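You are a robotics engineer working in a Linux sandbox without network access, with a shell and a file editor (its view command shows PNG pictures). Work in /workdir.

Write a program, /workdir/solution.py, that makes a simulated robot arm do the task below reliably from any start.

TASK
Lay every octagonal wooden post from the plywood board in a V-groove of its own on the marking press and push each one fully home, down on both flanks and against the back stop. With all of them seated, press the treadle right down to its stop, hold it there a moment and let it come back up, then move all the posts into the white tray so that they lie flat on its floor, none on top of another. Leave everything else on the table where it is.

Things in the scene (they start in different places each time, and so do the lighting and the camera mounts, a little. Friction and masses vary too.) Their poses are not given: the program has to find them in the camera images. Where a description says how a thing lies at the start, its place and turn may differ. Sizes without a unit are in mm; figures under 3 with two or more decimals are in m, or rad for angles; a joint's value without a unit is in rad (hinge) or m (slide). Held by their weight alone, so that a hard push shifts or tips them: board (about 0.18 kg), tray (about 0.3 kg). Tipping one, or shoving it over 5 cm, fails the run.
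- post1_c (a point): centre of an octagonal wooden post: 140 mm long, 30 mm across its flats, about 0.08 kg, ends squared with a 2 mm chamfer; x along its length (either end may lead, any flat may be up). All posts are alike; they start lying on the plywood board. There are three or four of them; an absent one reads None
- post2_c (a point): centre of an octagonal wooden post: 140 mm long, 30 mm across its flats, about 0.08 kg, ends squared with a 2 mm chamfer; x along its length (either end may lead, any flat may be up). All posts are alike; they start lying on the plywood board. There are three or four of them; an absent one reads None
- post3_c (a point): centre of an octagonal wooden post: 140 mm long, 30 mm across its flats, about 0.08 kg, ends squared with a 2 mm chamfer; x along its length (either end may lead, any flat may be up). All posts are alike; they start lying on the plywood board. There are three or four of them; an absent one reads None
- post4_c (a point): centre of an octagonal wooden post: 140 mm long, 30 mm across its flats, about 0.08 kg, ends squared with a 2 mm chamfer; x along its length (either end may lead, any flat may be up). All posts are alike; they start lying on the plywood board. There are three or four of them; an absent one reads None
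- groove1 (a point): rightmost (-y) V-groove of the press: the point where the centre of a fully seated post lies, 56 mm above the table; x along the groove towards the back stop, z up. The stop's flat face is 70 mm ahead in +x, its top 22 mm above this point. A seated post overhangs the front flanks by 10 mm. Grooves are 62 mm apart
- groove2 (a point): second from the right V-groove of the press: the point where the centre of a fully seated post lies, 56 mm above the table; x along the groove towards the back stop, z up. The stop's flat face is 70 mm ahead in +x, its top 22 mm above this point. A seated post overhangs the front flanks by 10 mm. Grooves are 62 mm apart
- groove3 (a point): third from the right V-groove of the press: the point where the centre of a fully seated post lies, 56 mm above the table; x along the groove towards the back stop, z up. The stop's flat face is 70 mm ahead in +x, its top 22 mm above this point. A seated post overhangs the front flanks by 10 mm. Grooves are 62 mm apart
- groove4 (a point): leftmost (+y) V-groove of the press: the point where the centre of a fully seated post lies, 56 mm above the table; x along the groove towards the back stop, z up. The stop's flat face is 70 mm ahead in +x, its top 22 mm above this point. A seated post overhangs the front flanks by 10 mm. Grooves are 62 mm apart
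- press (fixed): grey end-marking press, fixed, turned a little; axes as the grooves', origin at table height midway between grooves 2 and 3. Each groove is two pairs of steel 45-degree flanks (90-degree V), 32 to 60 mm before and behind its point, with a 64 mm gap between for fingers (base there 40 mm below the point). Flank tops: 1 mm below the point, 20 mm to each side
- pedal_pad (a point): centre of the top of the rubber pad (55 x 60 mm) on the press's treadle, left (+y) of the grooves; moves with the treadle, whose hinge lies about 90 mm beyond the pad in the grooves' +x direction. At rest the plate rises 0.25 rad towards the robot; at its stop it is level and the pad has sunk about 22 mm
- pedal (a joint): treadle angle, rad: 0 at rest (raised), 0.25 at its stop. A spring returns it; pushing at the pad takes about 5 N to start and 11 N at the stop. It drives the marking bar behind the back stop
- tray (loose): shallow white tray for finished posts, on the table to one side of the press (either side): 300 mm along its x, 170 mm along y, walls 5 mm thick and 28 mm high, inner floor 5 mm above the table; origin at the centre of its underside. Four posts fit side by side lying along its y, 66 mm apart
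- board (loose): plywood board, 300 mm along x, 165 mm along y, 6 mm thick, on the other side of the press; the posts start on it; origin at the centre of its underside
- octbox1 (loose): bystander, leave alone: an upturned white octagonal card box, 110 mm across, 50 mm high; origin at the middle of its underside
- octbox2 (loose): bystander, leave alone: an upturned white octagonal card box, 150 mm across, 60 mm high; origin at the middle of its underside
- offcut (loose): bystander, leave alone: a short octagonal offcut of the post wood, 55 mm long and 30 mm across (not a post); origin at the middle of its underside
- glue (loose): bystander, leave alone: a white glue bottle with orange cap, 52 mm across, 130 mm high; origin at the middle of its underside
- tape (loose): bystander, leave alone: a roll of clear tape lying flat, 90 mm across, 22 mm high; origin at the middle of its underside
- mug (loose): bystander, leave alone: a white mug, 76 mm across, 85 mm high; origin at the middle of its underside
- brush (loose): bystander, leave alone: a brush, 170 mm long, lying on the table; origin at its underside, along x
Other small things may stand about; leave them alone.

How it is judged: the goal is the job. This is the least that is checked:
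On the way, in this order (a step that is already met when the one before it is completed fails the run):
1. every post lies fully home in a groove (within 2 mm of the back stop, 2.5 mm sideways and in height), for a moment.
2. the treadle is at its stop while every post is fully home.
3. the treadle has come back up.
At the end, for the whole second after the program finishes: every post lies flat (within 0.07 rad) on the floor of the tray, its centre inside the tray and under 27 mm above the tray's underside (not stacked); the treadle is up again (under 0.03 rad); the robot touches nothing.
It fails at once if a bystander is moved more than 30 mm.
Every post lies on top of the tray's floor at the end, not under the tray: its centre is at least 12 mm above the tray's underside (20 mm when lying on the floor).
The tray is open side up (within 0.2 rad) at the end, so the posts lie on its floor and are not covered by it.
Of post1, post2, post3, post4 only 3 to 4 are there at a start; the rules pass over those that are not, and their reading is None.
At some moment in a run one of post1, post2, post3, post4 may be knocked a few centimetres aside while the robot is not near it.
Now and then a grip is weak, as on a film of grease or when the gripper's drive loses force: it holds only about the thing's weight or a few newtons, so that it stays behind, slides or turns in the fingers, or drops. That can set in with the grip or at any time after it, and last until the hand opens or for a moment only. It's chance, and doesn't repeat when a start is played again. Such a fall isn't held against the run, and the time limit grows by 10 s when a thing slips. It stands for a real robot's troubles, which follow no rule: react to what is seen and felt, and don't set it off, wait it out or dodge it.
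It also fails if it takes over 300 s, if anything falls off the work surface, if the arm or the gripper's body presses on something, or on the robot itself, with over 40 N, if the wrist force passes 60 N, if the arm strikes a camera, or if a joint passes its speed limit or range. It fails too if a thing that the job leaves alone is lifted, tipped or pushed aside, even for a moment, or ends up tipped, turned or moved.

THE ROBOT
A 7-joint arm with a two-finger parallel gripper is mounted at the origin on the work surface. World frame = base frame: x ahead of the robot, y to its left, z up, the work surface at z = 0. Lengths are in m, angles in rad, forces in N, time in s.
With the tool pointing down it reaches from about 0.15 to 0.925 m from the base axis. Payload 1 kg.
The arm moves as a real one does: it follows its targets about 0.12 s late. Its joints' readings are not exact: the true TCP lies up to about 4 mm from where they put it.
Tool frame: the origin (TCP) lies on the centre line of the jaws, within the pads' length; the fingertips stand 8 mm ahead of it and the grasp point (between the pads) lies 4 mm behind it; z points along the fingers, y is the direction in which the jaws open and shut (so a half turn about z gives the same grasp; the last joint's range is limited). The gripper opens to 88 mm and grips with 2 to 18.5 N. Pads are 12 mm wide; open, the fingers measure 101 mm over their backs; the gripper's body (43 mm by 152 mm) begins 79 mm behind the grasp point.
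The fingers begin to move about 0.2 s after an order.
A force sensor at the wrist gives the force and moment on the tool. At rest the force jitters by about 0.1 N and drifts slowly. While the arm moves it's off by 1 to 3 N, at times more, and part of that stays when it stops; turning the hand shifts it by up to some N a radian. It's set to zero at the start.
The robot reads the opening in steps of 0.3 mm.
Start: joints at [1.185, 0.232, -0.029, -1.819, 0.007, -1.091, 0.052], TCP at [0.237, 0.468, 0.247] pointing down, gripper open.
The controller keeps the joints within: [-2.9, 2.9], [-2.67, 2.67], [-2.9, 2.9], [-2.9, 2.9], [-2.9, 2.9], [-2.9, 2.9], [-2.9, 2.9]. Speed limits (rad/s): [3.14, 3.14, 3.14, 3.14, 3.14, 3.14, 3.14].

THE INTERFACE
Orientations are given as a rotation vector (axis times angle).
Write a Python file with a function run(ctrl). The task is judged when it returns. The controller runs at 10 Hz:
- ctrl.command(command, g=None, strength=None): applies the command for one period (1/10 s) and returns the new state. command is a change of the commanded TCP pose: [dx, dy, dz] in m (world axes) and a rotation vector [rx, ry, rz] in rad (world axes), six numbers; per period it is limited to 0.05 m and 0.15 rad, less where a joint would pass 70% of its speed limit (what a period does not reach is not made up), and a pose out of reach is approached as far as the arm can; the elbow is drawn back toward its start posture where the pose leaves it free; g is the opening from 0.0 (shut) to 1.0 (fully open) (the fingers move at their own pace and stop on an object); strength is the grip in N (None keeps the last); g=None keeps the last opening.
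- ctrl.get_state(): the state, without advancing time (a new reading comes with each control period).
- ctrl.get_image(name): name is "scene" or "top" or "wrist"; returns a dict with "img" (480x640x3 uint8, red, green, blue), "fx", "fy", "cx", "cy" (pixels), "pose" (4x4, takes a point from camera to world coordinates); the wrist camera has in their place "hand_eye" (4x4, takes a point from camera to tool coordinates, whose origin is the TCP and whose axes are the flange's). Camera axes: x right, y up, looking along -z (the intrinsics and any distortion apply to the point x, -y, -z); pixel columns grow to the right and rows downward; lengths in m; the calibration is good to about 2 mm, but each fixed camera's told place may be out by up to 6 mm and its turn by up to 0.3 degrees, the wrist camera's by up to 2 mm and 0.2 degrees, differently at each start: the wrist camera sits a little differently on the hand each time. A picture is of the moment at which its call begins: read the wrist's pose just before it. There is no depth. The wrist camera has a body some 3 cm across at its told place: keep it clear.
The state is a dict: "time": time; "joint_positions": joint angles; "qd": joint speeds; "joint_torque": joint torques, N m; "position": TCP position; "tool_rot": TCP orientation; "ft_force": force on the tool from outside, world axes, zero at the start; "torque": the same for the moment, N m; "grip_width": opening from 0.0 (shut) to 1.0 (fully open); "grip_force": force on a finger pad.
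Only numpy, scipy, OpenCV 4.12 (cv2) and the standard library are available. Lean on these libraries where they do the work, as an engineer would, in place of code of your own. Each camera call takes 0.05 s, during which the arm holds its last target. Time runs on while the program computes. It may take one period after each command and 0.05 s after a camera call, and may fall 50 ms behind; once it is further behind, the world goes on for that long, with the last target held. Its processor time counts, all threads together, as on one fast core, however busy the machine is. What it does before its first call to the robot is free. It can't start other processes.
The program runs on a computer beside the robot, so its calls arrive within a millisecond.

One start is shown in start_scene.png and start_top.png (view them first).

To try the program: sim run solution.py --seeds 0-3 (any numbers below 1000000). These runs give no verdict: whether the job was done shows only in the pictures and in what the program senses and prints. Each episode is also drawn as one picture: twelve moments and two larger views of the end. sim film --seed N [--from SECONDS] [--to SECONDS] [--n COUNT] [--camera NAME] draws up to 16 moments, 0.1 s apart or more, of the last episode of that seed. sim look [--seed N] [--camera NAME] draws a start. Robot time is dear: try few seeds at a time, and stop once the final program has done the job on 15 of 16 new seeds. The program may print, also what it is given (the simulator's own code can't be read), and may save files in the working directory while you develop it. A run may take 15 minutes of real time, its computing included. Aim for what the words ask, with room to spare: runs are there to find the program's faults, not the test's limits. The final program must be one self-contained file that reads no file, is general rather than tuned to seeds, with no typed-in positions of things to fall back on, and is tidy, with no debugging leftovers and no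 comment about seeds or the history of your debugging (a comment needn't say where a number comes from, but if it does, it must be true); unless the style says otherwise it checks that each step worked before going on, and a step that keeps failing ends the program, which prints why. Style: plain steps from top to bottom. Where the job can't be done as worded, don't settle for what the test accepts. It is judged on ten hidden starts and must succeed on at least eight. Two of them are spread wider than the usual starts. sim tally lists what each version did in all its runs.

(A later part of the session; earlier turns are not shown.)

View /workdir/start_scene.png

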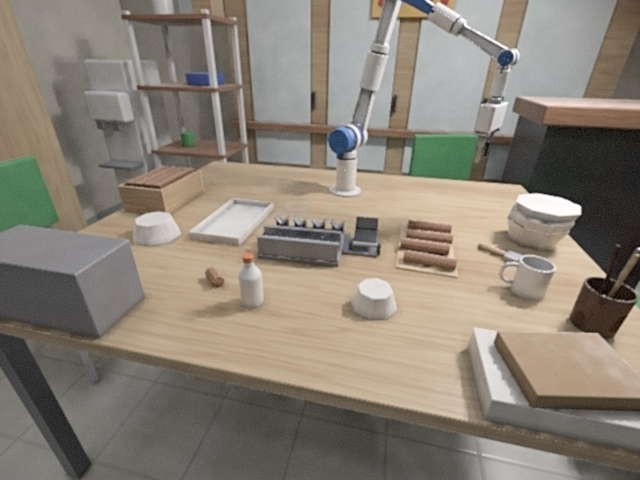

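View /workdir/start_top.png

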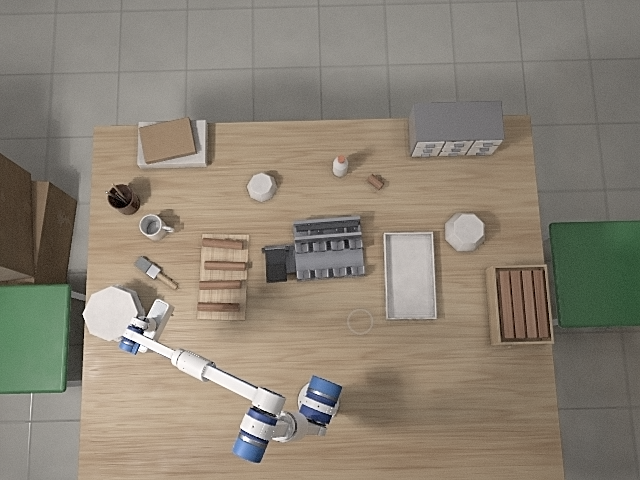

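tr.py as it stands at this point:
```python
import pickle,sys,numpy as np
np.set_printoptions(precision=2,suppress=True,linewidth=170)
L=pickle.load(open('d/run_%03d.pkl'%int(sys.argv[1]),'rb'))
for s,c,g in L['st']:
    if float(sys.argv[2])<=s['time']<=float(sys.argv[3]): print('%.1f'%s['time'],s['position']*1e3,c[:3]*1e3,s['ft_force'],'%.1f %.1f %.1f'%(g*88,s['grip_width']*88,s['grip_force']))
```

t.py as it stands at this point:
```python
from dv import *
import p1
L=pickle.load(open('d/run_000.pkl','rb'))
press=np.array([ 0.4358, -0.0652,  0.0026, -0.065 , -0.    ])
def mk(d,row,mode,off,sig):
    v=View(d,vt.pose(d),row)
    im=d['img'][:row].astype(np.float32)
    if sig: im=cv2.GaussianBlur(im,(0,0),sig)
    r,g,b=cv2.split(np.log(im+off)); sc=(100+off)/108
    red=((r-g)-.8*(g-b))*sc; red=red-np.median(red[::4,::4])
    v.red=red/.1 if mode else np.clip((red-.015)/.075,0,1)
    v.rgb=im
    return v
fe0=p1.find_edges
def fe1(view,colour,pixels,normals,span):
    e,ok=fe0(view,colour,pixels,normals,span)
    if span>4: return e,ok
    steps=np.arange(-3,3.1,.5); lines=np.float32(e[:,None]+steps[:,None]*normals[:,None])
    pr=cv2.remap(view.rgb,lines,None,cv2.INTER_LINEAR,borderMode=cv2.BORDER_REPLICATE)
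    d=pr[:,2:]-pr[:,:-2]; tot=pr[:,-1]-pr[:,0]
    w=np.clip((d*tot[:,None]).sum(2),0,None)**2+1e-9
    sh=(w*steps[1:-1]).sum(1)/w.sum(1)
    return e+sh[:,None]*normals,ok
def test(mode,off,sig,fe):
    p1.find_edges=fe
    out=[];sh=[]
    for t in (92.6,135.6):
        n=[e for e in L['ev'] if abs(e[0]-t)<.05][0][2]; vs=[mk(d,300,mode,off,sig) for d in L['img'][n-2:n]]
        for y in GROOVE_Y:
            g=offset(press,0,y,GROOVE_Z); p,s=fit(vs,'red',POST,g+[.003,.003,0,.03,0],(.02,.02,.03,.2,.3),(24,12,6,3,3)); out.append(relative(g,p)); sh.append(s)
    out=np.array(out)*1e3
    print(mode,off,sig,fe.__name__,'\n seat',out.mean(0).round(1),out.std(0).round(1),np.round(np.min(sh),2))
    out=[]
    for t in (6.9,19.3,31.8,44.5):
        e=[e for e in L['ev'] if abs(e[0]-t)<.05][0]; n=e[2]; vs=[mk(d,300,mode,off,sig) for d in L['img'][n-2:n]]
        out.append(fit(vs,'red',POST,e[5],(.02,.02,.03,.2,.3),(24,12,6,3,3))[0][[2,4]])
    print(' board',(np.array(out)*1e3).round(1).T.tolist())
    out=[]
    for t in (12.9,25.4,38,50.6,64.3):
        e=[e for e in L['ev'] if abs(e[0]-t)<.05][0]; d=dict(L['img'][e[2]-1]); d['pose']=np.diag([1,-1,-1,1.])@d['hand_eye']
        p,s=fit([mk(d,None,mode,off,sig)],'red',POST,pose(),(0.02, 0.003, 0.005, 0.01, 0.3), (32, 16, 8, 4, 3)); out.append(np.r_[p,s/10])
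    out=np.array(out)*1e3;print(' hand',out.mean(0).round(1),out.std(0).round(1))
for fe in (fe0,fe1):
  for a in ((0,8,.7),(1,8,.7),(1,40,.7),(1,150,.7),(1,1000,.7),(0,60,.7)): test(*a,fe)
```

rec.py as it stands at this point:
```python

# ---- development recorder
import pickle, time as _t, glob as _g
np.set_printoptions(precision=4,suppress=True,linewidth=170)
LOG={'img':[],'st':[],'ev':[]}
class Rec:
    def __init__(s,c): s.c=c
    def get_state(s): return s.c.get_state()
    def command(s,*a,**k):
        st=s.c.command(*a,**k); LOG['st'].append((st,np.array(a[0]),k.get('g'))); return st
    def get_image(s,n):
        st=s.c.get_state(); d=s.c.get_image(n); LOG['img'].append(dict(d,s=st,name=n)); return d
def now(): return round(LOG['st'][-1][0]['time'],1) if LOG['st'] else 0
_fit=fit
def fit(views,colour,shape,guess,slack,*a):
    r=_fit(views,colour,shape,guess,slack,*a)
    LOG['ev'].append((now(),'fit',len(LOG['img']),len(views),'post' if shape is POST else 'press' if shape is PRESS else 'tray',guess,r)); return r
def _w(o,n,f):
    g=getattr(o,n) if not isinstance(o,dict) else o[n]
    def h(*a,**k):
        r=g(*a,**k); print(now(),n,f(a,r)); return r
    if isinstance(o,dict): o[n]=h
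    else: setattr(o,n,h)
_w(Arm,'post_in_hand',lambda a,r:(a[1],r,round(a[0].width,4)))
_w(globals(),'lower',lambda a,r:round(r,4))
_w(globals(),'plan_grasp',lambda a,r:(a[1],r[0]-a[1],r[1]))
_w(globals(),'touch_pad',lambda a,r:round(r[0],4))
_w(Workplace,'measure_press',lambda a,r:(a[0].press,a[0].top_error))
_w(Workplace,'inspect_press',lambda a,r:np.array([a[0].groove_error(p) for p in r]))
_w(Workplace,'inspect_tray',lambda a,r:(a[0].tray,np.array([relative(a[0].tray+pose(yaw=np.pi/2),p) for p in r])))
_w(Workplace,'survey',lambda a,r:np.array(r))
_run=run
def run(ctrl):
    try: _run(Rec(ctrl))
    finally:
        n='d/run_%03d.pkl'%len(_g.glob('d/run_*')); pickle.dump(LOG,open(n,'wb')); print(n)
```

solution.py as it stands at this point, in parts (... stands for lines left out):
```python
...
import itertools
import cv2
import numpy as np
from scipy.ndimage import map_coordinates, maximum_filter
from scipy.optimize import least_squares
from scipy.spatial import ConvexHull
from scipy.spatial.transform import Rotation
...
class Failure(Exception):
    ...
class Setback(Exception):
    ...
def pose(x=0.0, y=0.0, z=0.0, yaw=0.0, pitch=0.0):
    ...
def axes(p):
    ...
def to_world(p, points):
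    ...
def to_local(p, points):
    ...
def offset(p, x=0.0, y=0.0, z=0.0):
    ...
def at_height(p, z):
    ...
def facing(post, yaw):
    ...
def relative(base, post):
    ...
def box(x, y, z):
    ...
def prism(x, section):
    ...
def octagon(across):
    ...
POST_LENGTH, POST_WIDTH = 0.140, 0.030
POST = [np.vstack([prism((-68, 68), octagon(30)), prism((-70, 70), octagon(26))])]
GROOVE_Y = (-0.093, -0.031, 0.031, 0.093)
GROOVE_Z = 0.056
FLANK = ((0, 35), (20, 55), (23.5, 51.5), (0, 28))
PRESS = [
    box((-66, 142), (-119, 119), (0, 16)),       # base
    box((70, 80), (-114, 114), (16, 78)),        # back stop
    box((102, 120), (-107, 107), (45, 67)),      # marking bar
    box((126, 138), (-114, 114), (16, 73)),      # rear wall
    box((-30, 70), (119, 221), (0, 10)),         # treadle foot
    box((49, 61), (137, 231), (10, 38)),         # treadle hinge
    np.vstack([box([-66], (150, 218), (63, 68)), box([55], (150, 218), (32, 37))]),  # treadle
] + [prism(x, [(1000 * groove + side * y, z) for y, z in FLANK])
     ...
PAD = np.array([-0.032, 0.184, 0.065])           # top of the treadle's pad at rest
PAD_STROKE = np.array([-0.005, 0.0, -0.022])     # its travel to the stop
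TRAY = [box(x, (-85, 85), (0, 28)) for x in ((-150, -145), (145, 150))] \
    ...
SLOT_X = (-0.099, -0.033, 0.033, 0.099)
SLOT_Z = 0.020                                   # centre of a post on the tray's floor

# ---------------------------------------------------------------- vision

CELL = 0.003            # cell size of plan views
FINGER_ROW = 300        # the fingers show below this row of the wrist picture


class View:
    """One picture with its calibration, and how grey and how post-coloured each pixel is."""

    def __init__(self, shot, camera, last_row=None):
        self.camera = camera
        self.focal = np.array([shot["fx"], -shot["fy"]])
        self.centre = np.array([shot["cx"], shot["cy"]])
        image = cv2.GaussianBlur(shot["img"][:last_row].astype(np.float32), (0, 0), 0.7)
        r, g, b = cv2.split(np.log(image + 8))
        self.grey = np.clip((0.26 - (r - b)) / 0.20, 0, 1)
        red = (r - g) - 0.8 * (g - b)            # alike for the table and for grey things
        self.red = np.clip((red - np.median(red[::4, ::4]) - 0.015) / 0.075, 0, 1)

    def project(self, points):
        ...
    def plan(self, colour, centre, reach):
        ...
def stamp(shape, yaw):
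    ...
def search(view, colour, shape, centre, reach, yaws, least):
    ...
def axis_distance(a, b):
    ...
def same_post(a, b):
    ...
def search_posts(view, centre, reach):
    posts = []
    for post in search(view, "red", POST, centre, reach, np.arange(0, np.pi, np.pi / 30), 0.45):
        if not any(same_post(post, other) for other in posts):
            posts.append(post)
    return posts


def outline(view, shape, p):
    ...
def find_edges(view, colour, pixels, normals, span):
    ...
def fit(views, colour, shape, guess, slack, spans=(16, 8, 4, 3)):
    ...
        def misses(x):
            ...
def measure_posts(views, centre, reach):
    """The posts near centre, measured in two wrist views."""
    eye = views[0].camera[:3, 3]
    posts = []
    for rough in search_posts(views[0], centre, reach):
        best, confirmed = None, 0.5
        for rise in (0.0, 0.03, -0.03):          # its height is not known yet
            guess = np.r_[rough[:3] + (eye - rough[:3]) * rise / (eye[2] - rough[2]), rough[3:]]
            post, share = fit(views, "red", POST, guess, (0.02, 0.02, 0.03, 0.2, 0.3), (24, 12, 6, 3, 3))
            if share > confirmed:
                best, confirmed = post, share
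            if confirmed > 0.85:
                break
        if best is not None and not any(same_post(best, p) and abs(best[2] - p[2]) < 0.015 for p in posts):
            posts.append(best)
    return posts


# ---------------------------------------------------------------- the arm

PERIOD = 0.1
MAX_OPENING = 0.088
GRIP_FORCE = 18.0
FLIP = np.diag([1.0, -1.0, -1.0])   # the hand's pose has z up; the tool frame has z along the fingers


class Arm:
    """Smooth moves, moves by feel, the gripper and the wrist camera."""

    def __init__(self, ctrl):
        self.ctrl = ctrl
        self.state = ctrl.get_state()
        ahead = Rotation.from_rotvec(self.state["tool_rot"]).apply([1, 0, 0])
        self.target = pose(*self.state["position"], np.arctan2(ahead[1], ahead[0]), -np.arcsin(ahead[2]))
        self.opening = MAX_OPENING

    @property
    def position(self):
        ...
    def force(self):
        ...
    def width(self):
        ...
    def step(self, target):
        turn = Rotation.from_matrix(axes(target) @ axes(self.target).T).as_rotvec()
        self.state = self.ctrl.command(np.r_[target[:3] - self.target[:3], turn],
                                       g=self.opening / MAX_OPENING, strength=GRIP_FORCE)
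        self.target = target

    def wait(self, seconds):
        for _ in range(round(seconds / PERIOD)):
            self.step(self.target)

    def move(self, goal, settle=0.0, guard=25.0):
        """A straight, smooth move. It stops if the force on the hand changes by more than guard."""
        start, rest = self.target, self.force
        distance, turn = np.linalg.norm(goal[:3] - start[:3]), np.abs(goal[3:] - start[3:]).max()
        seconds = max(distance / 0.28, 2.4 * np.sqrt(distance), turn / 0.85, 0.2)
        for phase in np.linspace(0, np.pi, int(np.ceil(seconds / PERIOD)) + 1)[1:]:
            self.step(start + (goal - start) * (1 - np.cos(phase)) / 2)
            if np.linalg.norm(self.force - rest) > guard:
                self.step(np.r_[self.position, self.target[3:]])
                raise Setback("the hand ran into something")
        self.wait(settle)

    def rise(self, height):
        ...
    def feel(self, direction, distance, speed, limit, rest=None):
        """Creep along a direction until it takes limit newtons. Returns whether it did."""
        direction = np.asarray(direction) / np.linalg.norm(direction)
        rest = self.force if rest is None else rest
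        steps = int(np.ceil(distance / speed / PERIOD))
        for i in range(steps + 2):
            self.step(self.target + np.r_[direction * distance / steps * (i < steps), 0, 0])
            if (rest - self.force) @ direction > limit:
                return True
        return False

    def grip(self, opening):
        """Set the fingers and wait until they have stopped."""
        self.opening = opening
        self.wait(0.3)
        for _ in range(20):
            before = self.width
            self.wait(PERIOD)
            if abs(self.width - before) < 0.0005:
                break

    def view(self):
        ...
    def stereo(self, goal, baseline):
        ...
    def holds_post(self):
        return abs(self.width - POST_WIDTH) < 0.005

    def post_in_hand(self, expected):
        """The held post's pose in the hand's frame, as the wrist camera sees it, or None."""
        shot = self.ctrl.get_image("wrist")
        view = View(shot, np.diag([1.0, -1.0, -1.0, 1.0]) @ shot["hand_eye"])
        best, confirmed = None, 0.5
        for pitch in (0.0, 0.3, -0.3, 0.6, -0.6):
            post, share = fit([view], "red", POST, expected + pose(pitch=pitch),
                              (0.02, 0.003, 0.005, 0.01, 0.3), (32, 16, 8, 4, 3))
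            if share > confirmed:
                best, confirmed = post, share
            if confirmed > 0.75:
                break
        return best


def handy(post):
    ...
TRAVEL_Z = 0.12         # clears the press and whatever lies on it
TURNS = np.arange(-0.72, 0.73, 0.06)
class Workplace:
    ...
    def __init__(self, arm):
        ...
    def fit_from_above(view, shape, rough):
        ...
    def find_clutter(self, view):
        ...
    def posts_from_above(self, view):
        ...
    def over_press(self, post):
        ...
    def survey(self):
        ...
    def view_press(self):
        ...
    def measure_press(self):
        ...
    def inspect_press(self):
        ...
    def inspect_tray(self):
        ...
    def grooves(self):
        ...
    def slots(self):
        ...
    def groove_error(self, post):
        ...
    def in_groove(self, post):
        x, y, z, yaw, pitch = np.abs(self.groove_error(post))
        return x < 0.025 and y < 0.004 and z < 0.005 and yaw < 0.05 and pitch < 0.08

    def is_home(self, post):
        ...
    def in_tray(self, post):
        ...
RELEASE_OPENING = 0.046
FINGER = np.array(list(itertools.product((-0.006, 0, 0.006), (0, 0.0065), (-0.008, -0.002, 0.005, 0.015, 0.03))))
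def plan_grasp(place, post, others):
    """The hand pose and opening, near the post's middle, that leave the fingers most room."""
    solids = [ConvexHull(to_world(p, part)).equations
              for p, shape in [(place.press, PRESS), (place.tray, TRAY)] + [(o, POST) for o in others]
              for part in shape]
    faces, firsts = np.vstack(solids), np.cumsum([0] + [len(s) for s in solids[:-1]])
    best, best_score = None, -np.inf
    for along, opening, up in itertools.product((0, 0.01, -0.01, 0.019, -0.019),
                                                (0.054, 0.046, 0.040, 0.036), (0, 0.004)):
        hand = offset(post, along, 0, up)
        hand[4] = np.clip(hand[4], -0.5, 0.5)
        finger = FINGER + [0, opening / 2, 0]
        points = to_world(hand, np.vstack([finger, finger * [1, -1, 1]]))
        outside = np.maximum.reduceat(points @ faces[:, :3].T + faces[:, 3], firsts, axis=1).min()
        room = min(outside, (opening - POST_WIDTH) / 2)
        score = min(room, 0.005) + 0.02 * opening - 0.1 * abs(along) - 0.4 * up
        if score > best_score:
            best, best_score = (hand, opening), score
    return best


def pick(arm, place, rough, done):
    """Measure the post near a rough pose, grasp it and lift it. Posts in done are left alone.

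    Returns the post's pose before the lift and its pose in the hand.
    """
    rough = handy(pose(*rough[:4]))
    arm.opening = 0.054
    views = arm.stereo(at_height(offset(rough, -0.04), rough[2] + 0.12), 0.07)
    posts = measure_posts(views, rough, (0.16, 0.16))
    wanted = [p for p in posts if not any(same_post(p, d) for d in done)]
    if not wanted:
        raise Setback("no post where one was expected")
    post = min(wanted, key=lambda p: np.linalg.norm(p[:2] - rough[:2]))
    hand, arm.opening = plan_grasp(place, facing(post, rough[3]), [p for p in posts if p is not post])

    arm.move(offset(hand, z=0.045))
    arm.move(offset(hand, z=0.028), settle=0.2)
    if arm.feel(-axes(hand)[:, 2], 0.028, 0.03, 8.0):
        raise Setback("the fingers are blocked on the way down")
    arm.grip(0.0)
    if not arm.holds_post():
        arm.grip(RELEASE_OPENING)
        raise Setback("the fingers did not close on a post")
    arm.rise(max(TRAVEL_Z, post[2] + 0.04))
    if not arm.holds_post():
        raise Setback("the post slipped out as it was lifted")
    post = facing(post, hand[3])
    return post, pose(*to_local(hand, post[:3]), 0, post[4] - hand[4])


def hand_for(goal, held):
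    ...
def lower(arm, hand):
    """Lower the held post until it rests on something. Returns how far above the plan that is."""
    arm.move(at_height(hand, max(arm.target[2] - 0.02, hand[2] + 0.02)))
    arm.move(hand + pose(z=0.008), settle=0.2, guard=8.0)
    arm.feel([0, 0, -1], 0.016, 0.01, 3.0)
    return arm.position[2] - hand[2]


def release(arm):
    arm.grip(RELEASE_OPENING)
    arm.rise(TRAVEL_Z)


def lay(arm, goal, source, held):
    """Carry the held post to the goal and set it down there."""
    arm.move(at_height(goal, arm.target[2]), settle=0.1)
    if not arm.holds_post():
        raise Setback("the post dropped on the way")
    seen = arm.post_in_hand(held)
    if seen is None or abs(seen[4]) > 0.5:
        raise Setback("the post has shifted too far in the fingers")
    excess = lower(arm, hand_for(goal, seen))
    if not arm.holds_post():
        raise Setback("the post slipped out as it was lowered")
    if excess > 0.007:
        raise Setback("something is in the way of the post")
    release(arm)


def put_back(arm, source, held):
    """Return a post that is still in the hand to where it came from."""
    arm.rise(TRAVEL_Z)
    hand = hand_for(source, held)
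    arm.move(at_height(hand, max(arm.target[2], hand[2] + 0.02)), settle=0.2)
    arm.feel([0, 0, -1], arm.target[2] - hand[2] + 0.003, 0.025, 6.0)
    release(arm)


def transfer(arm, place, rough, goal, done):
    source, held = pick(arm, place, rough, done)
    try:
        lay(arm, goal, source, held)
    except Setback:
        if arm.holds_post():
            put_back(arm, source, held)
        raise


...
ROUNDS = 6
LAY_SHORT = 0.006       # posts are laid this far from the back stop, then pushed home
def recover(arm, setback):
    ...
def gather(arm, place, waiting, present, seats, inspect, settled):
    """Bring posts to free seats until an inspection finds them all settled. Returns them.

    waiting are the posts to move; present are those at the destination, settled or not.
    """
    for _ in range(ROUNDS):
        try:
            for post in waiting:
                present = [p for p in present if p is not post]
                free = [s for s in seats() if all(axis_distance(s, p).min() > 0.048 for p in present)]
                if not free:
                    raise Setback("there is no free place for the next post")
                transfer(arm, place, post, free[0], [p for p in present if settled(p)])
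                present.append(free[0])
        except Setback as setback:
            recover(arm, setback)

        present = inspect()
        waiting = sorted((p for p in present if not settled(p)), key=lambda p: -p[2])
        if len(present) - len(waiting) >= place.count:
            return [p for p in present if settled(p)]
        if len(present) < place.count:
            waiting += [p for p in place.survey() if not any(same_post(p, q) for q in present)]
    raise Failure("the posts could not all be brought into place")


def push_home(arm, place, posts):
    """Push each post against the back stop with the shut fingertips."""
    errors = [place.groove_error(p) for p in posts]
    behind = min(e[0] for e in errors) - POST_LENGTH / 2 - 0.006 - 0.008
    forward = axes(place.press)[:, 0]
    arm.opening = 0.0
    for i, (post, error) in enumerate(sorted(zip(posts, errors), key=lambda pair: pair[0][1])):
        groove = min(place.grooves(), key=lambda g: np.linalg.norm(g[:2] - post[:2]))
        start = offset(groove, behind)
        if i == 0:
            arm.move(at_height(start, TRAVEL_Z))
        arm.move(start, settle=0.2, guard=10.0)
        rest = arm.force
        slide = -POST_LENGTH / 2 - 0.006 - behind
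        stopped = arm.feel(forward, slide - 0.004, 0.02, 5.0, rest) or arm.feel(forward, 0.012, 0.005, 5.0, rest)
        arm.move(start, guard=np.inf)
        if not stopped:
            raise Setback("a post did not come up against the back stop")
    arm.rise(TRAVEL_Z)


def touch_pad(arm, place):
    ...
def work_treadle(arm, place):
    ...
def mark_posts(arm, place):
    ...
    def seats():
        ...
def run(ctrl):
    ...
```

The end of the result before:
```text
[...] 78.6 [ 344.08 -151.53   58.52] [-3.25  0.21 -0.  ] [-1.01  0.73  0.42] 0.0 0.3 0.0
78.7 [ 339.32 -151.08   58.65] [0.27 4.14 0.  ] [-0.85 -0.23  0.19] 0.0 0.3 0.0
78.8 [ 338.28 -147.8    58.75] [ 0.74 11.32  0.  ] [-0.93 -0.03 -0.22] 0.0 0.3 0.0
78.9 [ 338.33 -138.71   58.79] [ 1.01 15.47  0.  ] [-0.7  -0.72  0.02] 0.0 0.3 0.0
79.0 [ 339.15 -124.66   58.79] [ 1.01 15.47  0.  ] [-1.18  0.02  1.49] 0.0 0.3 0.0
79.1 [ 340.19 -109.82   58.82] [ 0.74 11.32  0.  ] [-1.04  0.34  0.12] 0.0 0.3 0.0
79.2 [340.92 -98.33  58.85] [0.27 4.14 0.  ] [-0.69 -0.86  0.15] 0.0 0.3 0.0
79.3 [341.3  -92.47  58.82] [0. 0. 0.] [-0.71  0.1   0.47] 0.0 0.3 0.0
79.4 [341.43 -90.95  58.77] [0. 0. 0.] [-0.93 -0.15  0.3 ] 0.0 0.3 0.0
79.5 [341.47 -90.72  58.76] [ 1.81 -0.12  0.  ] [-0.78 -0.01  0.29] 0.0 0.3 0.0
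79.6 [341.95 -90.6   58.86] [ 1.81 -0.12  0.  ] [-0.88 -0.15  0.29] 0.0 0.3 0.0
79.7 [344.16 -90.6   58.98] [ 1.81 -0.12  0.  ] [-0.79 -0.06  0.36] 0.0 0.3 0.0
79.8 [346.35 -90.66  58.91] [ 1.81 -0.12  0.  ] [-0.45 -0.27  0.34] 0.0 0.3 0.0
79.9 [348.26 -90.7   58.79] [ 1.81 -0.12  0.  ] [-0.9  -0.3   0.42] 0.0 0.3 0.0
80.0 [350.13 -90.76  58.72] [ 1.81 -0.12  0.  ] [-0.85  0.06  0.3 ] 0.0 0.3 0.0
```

```bash
cd /workdir; python3 tr.py 0 60.5 67 | cut -c1-110; python3 tr.py 0 50.5 54 | cut -c1-110
```

View /workdir/pics/film_4_1.png

```text
60.6 [ 388.9  -121.04  152.71] [  8.05   6.37 -13.4 ] [-1.67 -0.41  0.4 ] 54.0 53.9 0.0
60.7 [ 396.34 -115.08  139.83] [  8.05   6.37 -13.4 ] [-1.91  0.64  0.88] 54.0 53.9 0.0
60.8 [ 403.94 -108.85  126.7 ] [  6.82   5.4  -11.36] [-2.01 -0.1   0.8 ] 54.0 53.9 0.0
60.9 [ 410.47 -103.4   115.22] [ 4.56  3.61 -7.59] [-1.51 -0.05  0.32] 54.0 53.9 0.0
61.0 [415.03 -99.47 107.17] [ 1.6   1.27 -2.66] [-1.09  0.45 -0.05] 54.0 53.9 0.0
61.1 [417.45 -97.6  103.25] [ 0.11 -0.01 -2.49] [-1.15  0.14  0.34] 54.0 53.9 0.0
61.2 [418.64 -96.69 100.35] [ 0.26 -0.02 -6.  ] [-1.24  0.38  0.33] 54.0 53.9 0.0
61.3 [419.07 -96.14  95.25] [ 0.26 -0.02 -6.  ] [-0.73 -0.33  0.38] 54.0 53.9 0.0
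61.4 [418.87 -96.08  89.55] [ 0.11 -0.01 -2.49] [-1.4   0.02 -0.36] 54.0 53.9 0.0
61.5 [418.75 -96.24  86.34] [0. 0. 0.] [-0.98 -0.19 -0.12] 54.0 53.9 0.0
61.6 [418.98 -96.41  85.72] [0. 0. 0.] [-0.9  -0.3   0.19] 54.0 53.9 0.0
61.7 [419.31 -96.56  85.42] [ 0.12 -0.01 -2.8 ] [-0.97 -0.25  0.31] 54.0 53.9 0.0
61.8 [419.42 -96.64  83.41] [ 0.12 -0.01 -2.8 ] [-0.66 -0.28  0.56] 54.0 53.9 0.0
61.9 [419.32 -96.72  80.53] [ 0.12 -0.01 -2.8 ] [-0.8   0.21  0.62] 54.0 53.9 0.0
62.0 [419.38 -96.77  77.64] [ 0.12 -0.01 -2.8 ] [-0.84 -0.12  0.25] 54.0 53.9 0.0
62.1 [419.49 -96.77  74.81] [ 0.12 -0.01 -2.8 ] [-1.2  -0.4   0.53] 54.0 53.9 0.0
62.2 [419.62 -96.76  72.02] [ 0.12 -0.01 -2.8 ] [-0.75 -0.07  0.15] 54.0 53.9 0.0
62.3 [419.75 -96.76  69.23] [ 0.12 -0.01 -2.8 ] [-1.12  0.11  0.33] 54.0 53.9 0.0
62.4 [419.87 -96.76  66.44] [ 0.12 -0.01 -2.8 ] [-0.71 -0.21  0.04] 54.0 53.9 0.0
62.5 [419.99 -96.77  63.65] [ 0.12 -0.01 -2.8 ] [-1.01  0.05 -0.06] 54.0 53.9 0.0
62.6 [420.12 -96.77  60.85] [ 0.12 -0.01 -2.8 ] [-0.89 -0.07  0.2 ] 54.0 53.9 0.0
62.7 [420.07 -96.73  58.41] [0. 0. 0.] [-0.65 -0.39  0.07] 54.0 53.9 0.0
62.8 [420.11 -96.73  57.7 ] [0. 0. 0.] [-0.85  0.1   0.23] 54.0 53.9 0.0
62.9 [420.24 -96.7   57.65] [0. 0. 0.] [-0.92 -0.33  0.09] 0.0 53.9 0.0
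63.0 [420.24 -96.72  57.6 ] [0. 0. 0.] [-0.9  -0.17  0.06] 0.0 53.9 0.0
63.1 [420.2  -96.73  57.54] [0. 0. 0.] [-0.77 -0.29  0.08] 0.0 42.6 0.0
63.2 [420.27 -97.84  57.64] [0. 0. 0.] [-1.25 -2.02  2.69] 0.0 29.6 18.0
63.3 [420.23 -97.9   57.59] [0. 0. 0.] [-0.94 -2.07  1.63] 0.0 29.6 18.0
63.4 [419.99 -97.65  57.85] [0.   0.   4.17] [-0.52 -2.08  0.23] 0.0 29.6 18.0
63.5 [418.   -96.32  60.99] [ 0.    0.   11.41] [-1.25 -0.15 -1.33] 0.0 29.6 18.0
63.6 [418.21 -95.32  71.03] [ 0.    0.   15.58] [-1.08  0.26 -1.67] 0.0 29.6 18.0
63.7 [419.37 -95.11  85.83] [ 0.    0.   15.58] [-1.41  0.19 -0.41] 0.0 29.6 18.0
63.8 [419.86 -95.21 100.92] [ 0.    0.   11.41] [-0.58  0.13 -0.18] 0.0 29.6 18.0
63.9 [420.28 -95.37 112.64] [0.   0.   4.17] [-0.83 -0.1  -0.67] 0.0 29.6 18.0
64.0 [420.37 -95.84 118.38] [1.92 0.26 0.  ] [-1.18 -0.22 -0.45] 0.0 29.6 18.0
64.1 [421.6  -96.31 120.28] [3.84 0.51 0.  ] [-1.19 -0.03 -0.55] 0.0 29.6 18.0
64.2 [425.06 -96.58 120.55] [1.92 0.26 0.  ] [-1.12 -0.07 -0.49] 0.0 29.6 18.0
64.3 [427.88 -95.72 120.14] [0. 0. 0.] [-0.86 -0.3  -0.52] 0.0 29.6 18.0
64.4 [427.97 -95.49 119.57] [ 0.07 -0.18 -2.93] [-1.11 -0.33 -0.53] 0.0 29.6 18.0
64.5 [429.19 -96.06 117.53] [ 0.16 -0.45 -7.07] [-0.88 -0.05 -0.7 ] 0.0 29.6 18.0
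64.6 [429.33 -96.5  111.52] [ 0.16 -0.45 -7.07] [ 0.14  0.18 -0.72] 0.0 29.6 18.0
64.7 [428.44 -96.79 104.55] [ 0.07 -0.18 -2.93] [-0.4   0.1  -0.84] 0.0 29.6 18.0
64.8 [428.27 -97.03 100.31] [ 0.    0.   -3.38] [-1.    0.52  0.06] 0.0 29.6 18.0
64.9 [428.81 -97.17  96.4 ] [ 0.    0.   -8.84] [-0.88 -0.07 -0.46] 0.0 29.6 18.0
65.0 [428.94 -97.13  88.75] [  0.     0.   -10.92] [-0.85 -0.66 -0.72] 0.0 29.6 18.0
65.1 [428.48 -97.01  78.51] [ 0.    0.   -8.84] [-0.55 -0.36 -0.81] 0.0 29.9 9.1
65.2 [429.07 -98.3   70.84] [ 0.    0.   -3.38] [-1.5  -3.13 15.53] 0.0 24.9 10.5
65.3 [430.41 -98.49  68.35] [ 0.79 -1.3   6.19] [-0.39 -1.38 -0.24] 0.0 28.9 7.9
65.4 [428.36 -98.12  68.78] [0.   0.   3.29] [-0.71 -0.3  -0.67] 0.0 28.9 9.0
65.5 [428.59 -98.65  73.62] [0. 0. 9.] [-1.81 -2.5   5.22] 0.0 23.9 9.0
65.6 [428.29 -97.76  81.67] [ 0.    0.   12.29] [-0.1   0.45 -0.38] 0.0 4.7 0.0
65.7 [427.87 -97.36  92.67] [ 0.    0.   12.29] [-0.69  0.3   0.66] 0.0 0.7 0.0
65.8 [428.86 -97.8  105.14] [0. 0. 9.] [-1.55  0.15  0.46] 0.0 0.3 0.0
65.9 [429.47 -98.12 114.67] [0.   0.   3.29] [-0.54 -0.61  0.  ] 0.0 0.3 0.0
66.0 [429.61 -98.17 119.13] [-2.23  0.38  0.  ] [-1.16 -0.53 -0.02] 0.0 0.3 0.0
66.1 [428.51 -98.1  120.42] [-4.46  0.77  0.  ] [-1.   -0.35  0.06] 0.0 0.3 0.0
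66.2 [423.51 -97.34 120.08] [-2.23  0.38  0.  ] [-1.82 -0.17 -0.01] 0.0 0.3 0.0
66.3 [420.33 -96.88 120.05] [0. 0. 0.] [-0.74  0.08  0.4 ] 0.0 0.3 0.0
66.4 [420.17 -96.8  120.19] [0. 0. 0.] [-0.82 -0.03  0.3 ] 0.0 0.3 0.0
66.5 [420.62 -96.86 120.1 ] [ 0.    0.   -2.42] [-0.85 -0.2   0.24] 0.0 0.3 0.0
66.6 [420.73 -96.86 118.86] [ 0.    0.   -2.42] [-1.14  0.06  0.23] 0.0 0.3 0.0
66.7 [420.44 -96.8  116.24] [ 0.    0.   -2.42] [-1.02  0.19  0.37] 0.0 0.3 0.0
66.8 [420.17 -97.06 113.49] [ 0.    0.   -2.42] [-1.19  0.01  0.1 ] 0.0 0.3 0.0
66.9 [420.17 -96.94 110.85] [ 0.    0.   -2.42] [-0.86 -0.47 -0.02] 0.0 0.3 0.0
50.5 [434.44  29.87 120.49] [ 0.41 -1.62  0.  ] [-0.75 -0.8  -0.15] 0.0 29.6 18.0
50.6 [435.29  27.51 120.12] [0. 0. 0.] [-0.61 -0.34 -0.49] 0.0 29.6 18.0
50.8 [436.5   27.89 119.37] [-0.28 -0.1  -2.93] [-1.04 -0.24 -0.4 ] 0.0 29.6 18.0
50.9 [437.08  28.1  117.49] [-0.69 -0.24 -7.07] [-0.57  0.04 -0.12] 0.0 29.6 18.0
51.0 [436.07  27.9  111.81] [-0.69 -0.24 -7.07] [-0.44 -0.18 -0.06] 0.0 29.6 18.0
51.0 [434.57  27.52 104.92] [-0.28 -0.1  -2.93] [-1.26 -0.18 -0.69] 0.0 29.6 18.0
51.1 [433.97  27.4  100.57] [ 0.   0.  -3.3] [-1.5  -0.02 -0.59] 0.0 29.6 18.0
51.2 [434.46  27.35  96.6 ] [ 0.    0.   -8.65] [-1.02  0.06 -0.77] 0.0 29.6 18.0
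51.4 [434.6   27.31  89.04] [  0.     0.   -10.69] [-0.62 -0.05  0.06] 0.0 29.6 18.0
51.5 [434.1   27.32  78.98] [ 0.    0.   -8.65] [-1.27 -0.21 -0.26] 0.0 29.6 18.0
51.5 [433.57  27.23  70.35] [ 0.   0.  -3.3] [-0.48 -0.53 -0.62] 0.0 29.6 18.0
51.6 [433.5   27.27  66.12] [0. 0. 0.] [-1.09  0.05 -0.57] 0.0 29.6 18.0
51.8 [433.85  27.22  65.21] [0. 0. 0.] [-0.85  0.01 -0.34] 0.0 29.6 18.0
51.9 [433.92  27.2   64.59] [ 0.  0. -1.] [-0.71 -0.19 -0.17] 0.0 29.6 18.0
52.0 [433.94  27.28  63.98] [ 0.  0. -1.] [-1.19 -0.06 -0.38] 0.0 29.6 18.0
52.0 [433.96  27.31  63.22] [ 0.  0. -1.] [-1.08 -0.   -0.42] 0.0 29.6 18.0
52.1 [434.02  27.33  62.46] [ 0.  0. -1.] [-0.9  -0.11 -0.59] 0.0 29.6 18.0
52.2 [434.11  27.35  61.73] [ 0.  0. -1.] [-1.14  0.08 -0.32] 0.0 29.6 18.0
52.4 [434.22  27.37  61.03] [ 0.  0. -1.] [-0.77  0.04 -0.46] 0.0 29.6 18.0
52.5 [434.33  27.23  60.35] [ 0.  0. -1.] [-0.99 -0.43  0.52] 0.0 29.6 18.0
52.5 [434.42  26.81  59.38] [ 0.  0. -1.] [-0.8  -1.48  1.83] 0.0 29.6 18.0
52.6 [434.49  26.34  58.34] [ 0.  0. -1.] [-1.07 -2.51  3.41] 0.0 29.6 18.0
52.8 [434.62  26.22  58.01] [0. 0. 0.] [-4.83 -1.42 15.75] 46.0 29.6 18.0
52.9 [434.66  26.22  57.95] [0. 0. 0.] [-6.07 -1.03 19.28] 46.0 29.6 18.0
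53.0 [434.32  27.65  56.61] [0. 0. 0.] [-0.8  -0.1   0.16] 46.0 40.9 0.0
53.0 [433.89  27.82  56.13] [0. 0. 0.] [-1.08  0.06  0.29] 46.0 45.2 0.0
53.1 [433.8   27.58  55.82] [0. 0. 0.] [-0.89  0.06  0.3 ] 46.0 45.9 0.0
53.2 [433.7   27.42  55.59] [0. 0. 0.] [-0.93  0.16  0.33] 46.0 45.9 0.0
53.4 [433.91  27.34  56.2 ] [0.   0.   3.15] [-0.68  0.04  0.33] 46.0 45.9 0.0
53.5 [432.91  27.17  59.26] [0.   0.   8.82] [-1.18 -0.17  0.51] 46.0 45.9 0.0
53.5 [432.19  26.95  67.06] [ 0.    0.   12.75] [-0.63  0.55 -0.43] 46.0 45.9 0.0
53.6 [433.24  27.43  79.36] [ 0.    0.   14.15] [-0.9  -0.18 -0.09] 46.0 45.9 0.0
53.8 [433.89  27.91  93.12] [ 0.    0.   12.75] [-1.78  0.77  0.09] 46.0 45.9 0.0
53.9 [434.15  27.87 105.78] [0.   0.   8.82] [-0.68 -0.36 -0.32] 46.0 45.9 0.0
54.0 [434.41  27.62 114.97] [0.   0.   3.15] [-0.62 -0.13  0.45] 46.0 45.9 0.0
```

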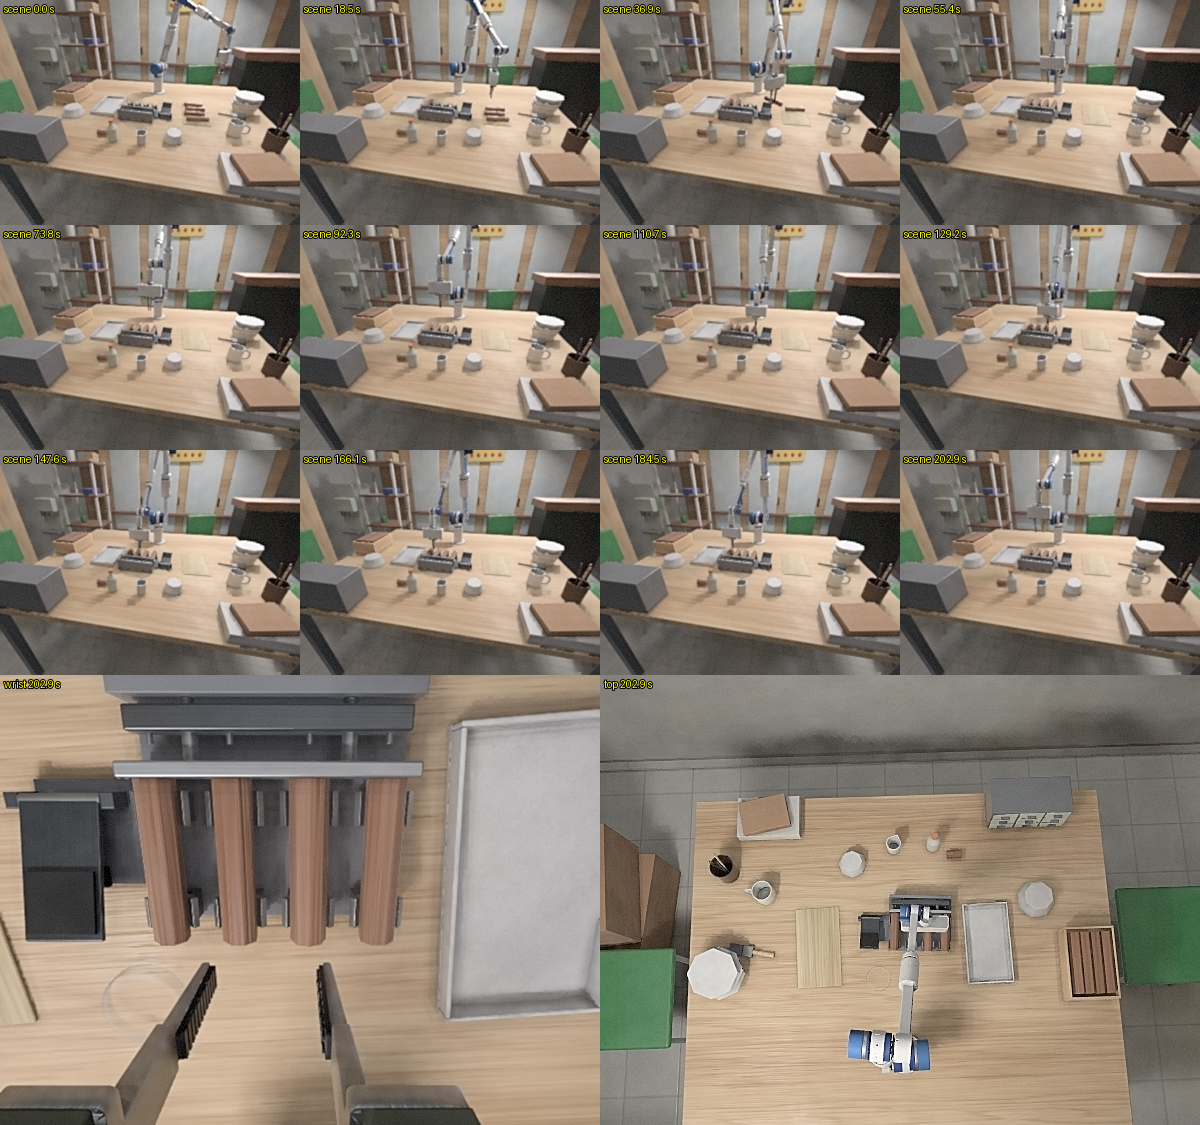

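```bash
cd /workdir; cat > ed.py <<'E'
import re
def sub(f,a,b):
    s=open(f).read(); assert s.count(a)==1,(s.count(a),a); open(f,'w').write(s.replace(a,b))
E
cat > t.py <<'E'
from ed import sub
sub('p1.py','''        r, g, b = cv2.split(np.log(image + 8))
        self.grey = np.clip((0.26 - (r - b)) / 0.20, 0, 1)
        red = (r - g) - 0.8 * (g - b)            # alike for the table and for grey things
        self.red = np.clip((red - np.median(red[::4, ::4]) - 0.015) / 0.075, 0, 1)
''','''        shaded = np.log(image + 40)              # colour ratios change little in shadow
        self.grey = np.clip((0.21 - shaded @ np.float32([1, 0, -1])) / 0.16, 0, 1)
        self.red = np.clip((redness(shaded) - 0.012) / 0.06, 0, 1)
        self.tint = redness(image) / 12          # linear, so that edges show where they are
''')
sub('p1.py','''class View:''','''def redness(image):
    """How much redder each pixel is than most. The table and grey things come out alike."""
    red = image @ np.float32([1, -1.8, 0.8])
    return red - np.median(red[::4, ::4])


class View:''')
s=open('p2.py').read().replace('"red", POST','"tint", POST'); open('p2.py','w').write(s)
sub('p2.py','''        self.opening = MAX_OPENING

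''','''        self.opening = MAX_OPENING
        self.carrying = False

''')
sub('p2.py','''        self.target = target

''','''        self.target = target
        if self.carrying and not self.holds_post():
            self.carrying = False
            self.step(at_height(target, max(target[2], self.position[2])))
            raise Setback("the post slipped from the fingers")

    def halt(self):
        """Take the target back to where the hand is, which also eases any contact."""
        self.step(np.r_[self.position, self.target[3:]])

''')
sub('p2.py','''                self.step(np.r_[self.position, self.target[3:]])
                raise''','''                self.halt()
                raise''')
sub('p2.py','''        """Creep along a direction until it takes limit newtons. Returns whether it did."""''','''        """Creep along a direction until that takes limit newtons. Returns whether it did."""''')
sub('p2.py','''        self.opening = opening
        self.wait(0.3)''','''        self.opening, self.carrying = opening, False
        self.wait(0.3)''')
sub('p2.py','return abs(self.width - POST_WIDTH) < 0.005','return -0.0025 < self.width - POST_WIDTH < 0.0045')
sub('p2.py','''        return best


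def handy''','''        if best is not None and abs(best[2] - expected[2]) < 0.005 and abs(best[4] - expected[4]) < 0.08:
            best[[2, 4]] = expected[[2, 4]]      # one picture tells height and pitch only roughly
        return best


def handy''')
sub('p2.py','''            posts.append(best)
''','''            best[4] *= abs(best[4]) > 0.05       # less pitch than this is noise
            posts.append(best)
''')
sub('p2.py','z < 0.005 and yaw < 0.05 and pitch < 0.08','z < 0.008 and yaw < 0.05 and pitch < 0.12')
s=open('p2.py').read()
a=s.index('    arm.move(offset(hand, z=0.045))'); b=s.index('def transfer(')
s=s[:a]+'''    arm.move(offset(hand, z=0.06))
    arm.move(offset(hand, z=0.033), settle=0.1)
    if arm.feel(-axes(hand)[:, 2], 0.033, 0.03, 7.0):
        arm.halt()
        raise Setback("the fingers are blocked on the way down")
    arm.grip(0.0)
    if not arm.holds_post():
        raise Setback("the fingers did not close on a post")
    arm.carrying = True
    arm.rise(max(TRAVEL_Z, post[2] + 0.04))
    post = facing(post, hand[3])
    return post, pose(*to_local(hand, post[:3]), 0, post[4] - hand[4])


def hand_for(goal, held):
    """The hand pose that puts a post, held as given, at the goal."""
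    return offset(goal - pose(pitch=held[4]), *-held[:3])


def lower(arm, hand):
    """Lower the held post until it rests on something. Returns how far above the plan that is."""
    arm.move(at_height(hand, max(arm.target[2] - 0.01, hand[2] + 0.035)))
    arm.move(hand + pose(z=0.035), settle=0.1)
    rest = arm.force
    if arm.feel(DOWN, 0.029, 0.035, 5.0, rest) or arm.feel(DOWN, 0.014, 0.01, 3.0, rest):
        arm.halt()
    return arm.position[2] - hand[2]


def release(arm):
    arm.grip(RELEASE_OPENING)
    arm.rise(TRAVEL_Z)


def lay(arm, goal, held):
    """Carry the held post to the goal and set it down there."""
    arm.move(at_height(goal, arm.target[2]), settle=0.1)
    seen = arm.post_in_hand(held)
    if seen is None or abs(seen[4]) > 0.5:
        raise Setback("the post has shifted too far in the fingers")
    if lower(arm, hand_for(goal, seen)) > 0.008:
        raise Setback("something is in the way of the post")
    release(arm)


def put_back(arm, source, held):
    """Return a post that is still in the hand to where it came from."""
    arm.rise(TRAVEL_Z)
    hand = hand_for(source, held)
    arm.move(at_height(hand, max(arm.target[2], hand[2] + 0.02)), settle=0.2)
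    if arm.feel(DOWN, arm.target[2] - hand[2] + 0.003, 0.025, 6.0):
        arm.halt()
    release(arm)


'''+s[b:]
s=s.replace('lay(arm, goal, source, held)','lay(arm, goal, held)').replace('''        if arm.holds_post():
            put_back''','''        if arm.carrying:
            put_back''').replace('arm.feel([0, 0, -1]','arm.feel(DOWN').replace('FLIP = np.diag([1.0, -1.0, -1.0])   # the hand\'s pose has z up; the tool frame has z along the fingers\n','DOWN = (0, 0, -1)\nTOOL_TO_HAND = np.diag([1.0, -1.0, -1.0, 1.0])   # the hand\'s frame is the tool\'s with z up\n').replace('np.diag([1.0, -1.0, -1.0, 1.0]) @ shot','TOOL_TO_HAND @ shot')
s=s.replace('slide - 0.004, 0.02, 5.0, rest) or arm.feel(forward, 0.012, 0.005, 5.0, rest)','slide - 0.003, 0.025, 5.0, rest) or arm.feel(forward, 0.012, 0.008, 5.0, rest)')
s=s.replace('''            waiting += [p for p in place.survey() if not any(same_post(p, q) for q in present)]''','''            elsewhere = [p for p in place.survey() if not any(same_post(p, q) for q in present)]
            waiting += elsewhere[:place.count - len(present)]''')
open('p2.py','w').write(s)
E
python3 t.py; sed -i "s|n='d/run_%03d.pkl'%len(_g.glob('d/run_\*'))|n='d/run_%03d.pkl'%(int(abs(LOG['img'][0]['pose'][0,3]*1e7+LOG['img'][0]['pose'][1,3]*1e8))%1000)|" rec.py
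cat > t.py <<'E'
import pickle,numpy as np,vt,time
from solution import *
np.set_printoptions(precision=4,suppress=True,linewidth=150)
L=pickle.load(open('d/run_000.pkl','rb'))
press=np.array([ 0.4358, -0.0652,  0.0026, -0.065 , -0.    ])
V=lambda d:View(d,vt.pose(d),300)
print(fit([V(d) for d in L['img'][1:3]],'grey',PRESS,press+[.005,.01,0,0,0],(0.02, 0.02, 0.005, 0.1, 1e-4), (24, 12, 6, 3, 3)))
for t in (56.2,92.6,135.6):
    n=[e for e in L['ev'] if abs(e[0]-t)<.05][0][2]; vs=[V(d) for d in L['img'][n-2:n]]; t=time.time()
    print(len(search_posts(vs[0],offset(press,z=.056),(.17,.22))),np.array([relative(press,p) for p in measure_posts(vs,offset(press,z=.056),(.17,.22))]),time.time()-t)
E
cat p1.py p2.py > solution.py; cat solution.py rec.py > dev.py; python3 t.py;  time sim run dev.py --seeds 6-7
```

```text
(array([ 0.4359, -0.0651,  0.0028, -0.0659, -0.    ]), np.float64(0.7383966244725738))
8 [[-0.0058  0.0928  0.0556 -0.0025 -0.    ]
 [-0.0069  0.0308  0.0564 -0.0009 -0.    ]
 [-0.0089 -0.0948  0.0513 -0.0052  0.    ]
 [-0.016  -0.0317  0.0538 -0.0007 -0.    ]] 0.9091286659240723
11 [[-0.0002  0.0929  0.0554 -0.0019  0.    ]
 [-0.0002  0.0308  0.0565 -0.0006 -0.    ]
 [-0.001  -0.0946  0.0516 -0.0128  0.    ]
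 [-0.0006 -0.031   0.0563 -0.0049  0.    ]] 1.3117046356201172
10 [[-0.0003  0.0929  0.0555 -0.0012  0.    ]
 [-0.      0.0308  0.0565 -0.0012  0.    ]
 [-0.0007 -0.0946  0.0518 -0.0135  0.    ]
 [-0.0005 -0.0309  0.0564 -0.0055  0.    ]] 1.1260137557983398
seed 6: ran (1.86 s, 0.51 s of it while the program computed)
  peaks (forces smoothed over 0.04 s; joint_speed as a share of its limit): {'wrist_N': 0.01, 'joint_speed': 0.0}
  printed:
    0 s: giving up: 1 posts are seen on the board, not three or four
    d/run_477.pkl
seed 7: ran (177.1 s, 2.75 s of it while the program computed)
  peaks (forces smoothed over 0.04 s; joint_speed as a share of its limit): {'wrist_N': 26.56, 'joint_speed': 0.31}
  printed:
    4.0 measure_press (array([ 0.5986, -0.0289,  0.0018,  0.1283, -0.    ]), array([ 0.0035, -0.0039,  0.    ]))
    found the press, the tray and 4 posts
    7.3 plan_grasp (array([ 0.5837, -0.2866,  0.0238, -1.4644,  0.    ]), array([0., 0., 0., 0., 0.]), 0.054)
    13.5 post_in_hand (array([0., 0., 0., 0., 0.]), array([ 0.0019,  0.0002,  0.    , -0.002 ,  0.    ]), 0.0296)
    16.3 lower 0.0001
    20.8 plan_grasp (array([ 0.4452, -0.3027,  0.0222, -1.4503,  0.    ]), array([0., 0., 0., 0., 0.]), 0.054)
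    26.7 post_in_hand (array([0., 0., 0., 0., 0.]), array([ 0.0018,  0.0001,  0.    , -0.0029,  0.    ]), 0.0296)
    29.7 lower -0.0011
    34.3 plan_grasp (array([ 0.5115, -0.2914,  0.0229, -1.5392,  0.    ]), array([0., 0., 0., 0., 0.]), 0.054)
    40.4 post_in_hand (array([0., 0., 0., 0., 0.]), array([ 0.002 ,  0.0001,  0.    , -0.0025,  0.    ]), 0.0296)
    43.4 lower -0.0005
    48.0 plan_grasp (array([ 0.6565, -0.2869,  0.0235, -1.4316,  0.    ]), array([0., 0., 0., 0., 0.]), 0.054)
    51 s: the post slipped from the fingers; looking again
    56.3 inspect_press [[-0.0064 -0.0009  0.002  -0.0032  0.    ]
     [-0.0057 -0.001   0.0014 -0.0008  0.    ]
     [-0.0342 -0.0012 -0.0008 -0.0014 -0.    ]]
    58.7 survey [[ 0.5906 -0.0019  0.056   0.1047  0.    ]
     [ 0.5726 -0.0679  0.056   0.1047  0.    ]
     [ 0.5906  0.0611  0.056   0.1047  0.    ]
     [ 0.6536 -0.2899  0.02    1.6755  0.    ]]
    62.4 plan_grasp (array([ 0.5713, -0.0657,  0.0591,  0.1259,  0.    ]), array([0.0099, 0.0013, 0.    , 0.    , 0.    ]), 0.054)
    66.8 post_in_hand (array([-0.01, -0.  ,  0.  ,  0.  ,  0.  ]), array([-0.01  ,  0.0005,  0.    , -0.0036,  0.    ]), 0.0296)
    69.7 lower 0.0005
    74.1 plan_grasp (array([ 0.6555, -0.287 ,  0.0237, -1.4294,  0.    ]), array([0., 0., 0., 0., 0.]), 0.054)
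    80.0 post_in_hand (array([0., 0., 0., 0., 0.]), array([ 0.0012,  0.0008,  0.    , -0.0009,  0.    ]), 0.0296)
    82.9 lower 0.0002
    86.5 inspect_press [[-0.0065 -0.0009  0.0019 -0.0033 -0.    ]
     [-0.007  -0.0012 -0.0005 -0.0049  0.    ]
     [-0.0054 -0.0009  0.0011 -0.0029 -0.    ]
     [-0.0079 -0.0027 -0.0046 -0.0072  0.    ]]
    102.0 inspect_press [[-0.0004 -0.0009  0.0022 -0.0029  0.    ]
     [-0.001  -0.0012 -0.0004 -0.0055  0.    ]
     [-0.0005 -0.0008  0.0008 -0.002   0.    ]
     [-0.0013 -0.0024 -0.0038 -0.0109  0.    ]]
    105.5 touch_pad 0.0728
    113.8 touch_pad 0.0728
    116.8 inspect_press [[-0.0002 -0.0009  0.0023 -0.0035  0.    ]
     [-0.001  -0.0012 -0.0003 -0.0065  0.    ]
     [-0.0006 -0.0009  0.0009 -0.0013  0.    ]
     [-0.001  -0.0023 -0.0039 -0.0138  0.    ]]
    117 s: treadle worked with every post home
    120.1 inspect_tray (array([ 0.542 ,  0.3644,  0.002 , -0.0066, -0.    ]), array([], dtype=float64))
    123.3 plan_grasp (array([0.5867, 0.0623, 0.0599, 0.1259, 0.    ]), array([0., 0., 0., 0., 0.]), 0.054)
    128.9 post_in_hand (array([0., 0., 0., 0., 0.]), array([-0.0027,  0.0005,  0.    ,  0.0017,  0.    ]), 0.0299)
    132.7 lower -0.0079
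    137.2 plan_grasp (array([0.5952, 0.0007, 0.0598, 0.1263, 0.    ]), array([0., 0., 0., 0., 0.]), 0.054)
    142.7 post_in_hand (array([0., 0., 0., 0., 0.]), array([-0.0031,  0.0005,  0.    , -0.0014,  0.    ]), 0.0296)
    145.7 lower 0.0008
    150.2 plan_grasp (array([ 0.604 , -0.0612,  0.06  ,  0.1242,  0.    ]), array([0., 0., 0., 0., 0.]), 0.054)
    155.7 post_in_hand (array([0., 0., 0., 0., 0.]), array([-0.0033,  0.0005,  0.    ,  0.0012,  0.    ]), 0.0296)
    158.7 lower 0.0011
    163.3 plan_grasp (array([ 0.6122, -0.1227,  0.0581,  0.1282,  0.    ]), array([0., 0., 0., 0., 0.]), 0.054)
    168.8 post_in_hand (array([0., 0., 0., 0., 0.]), array([-0.0029,  0.0005,  0.    , -0.003 ,  0.    ]), 0.0296)
    172.0 lower -0.0008
    175.5 inspect_tray (array([ 0.542 ,  0.3645,  0.002 , -0.0062, -0.    ]), array([[ 0.0035,  0.0313,  0.0217, -0.0012,  0.    ],
           [ 0.0034,  0.0986,  0.019 ,  0.0105,  0.    ],
           [ 0.0021, -0.101 ,  0.0203, -0.0034,  0.    ],
           [ 0.0028, -0.0348,  0.0218, -0.    ,  0.    ]]))
    176 s: every post lies flat in the tray
    d/run_003.pkl
seed 7 drawn, picture: /workdir/pics/film_6_7.png
2 run

real	3m27.724s
user	0m0.027s
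sys	0m0.008s
```

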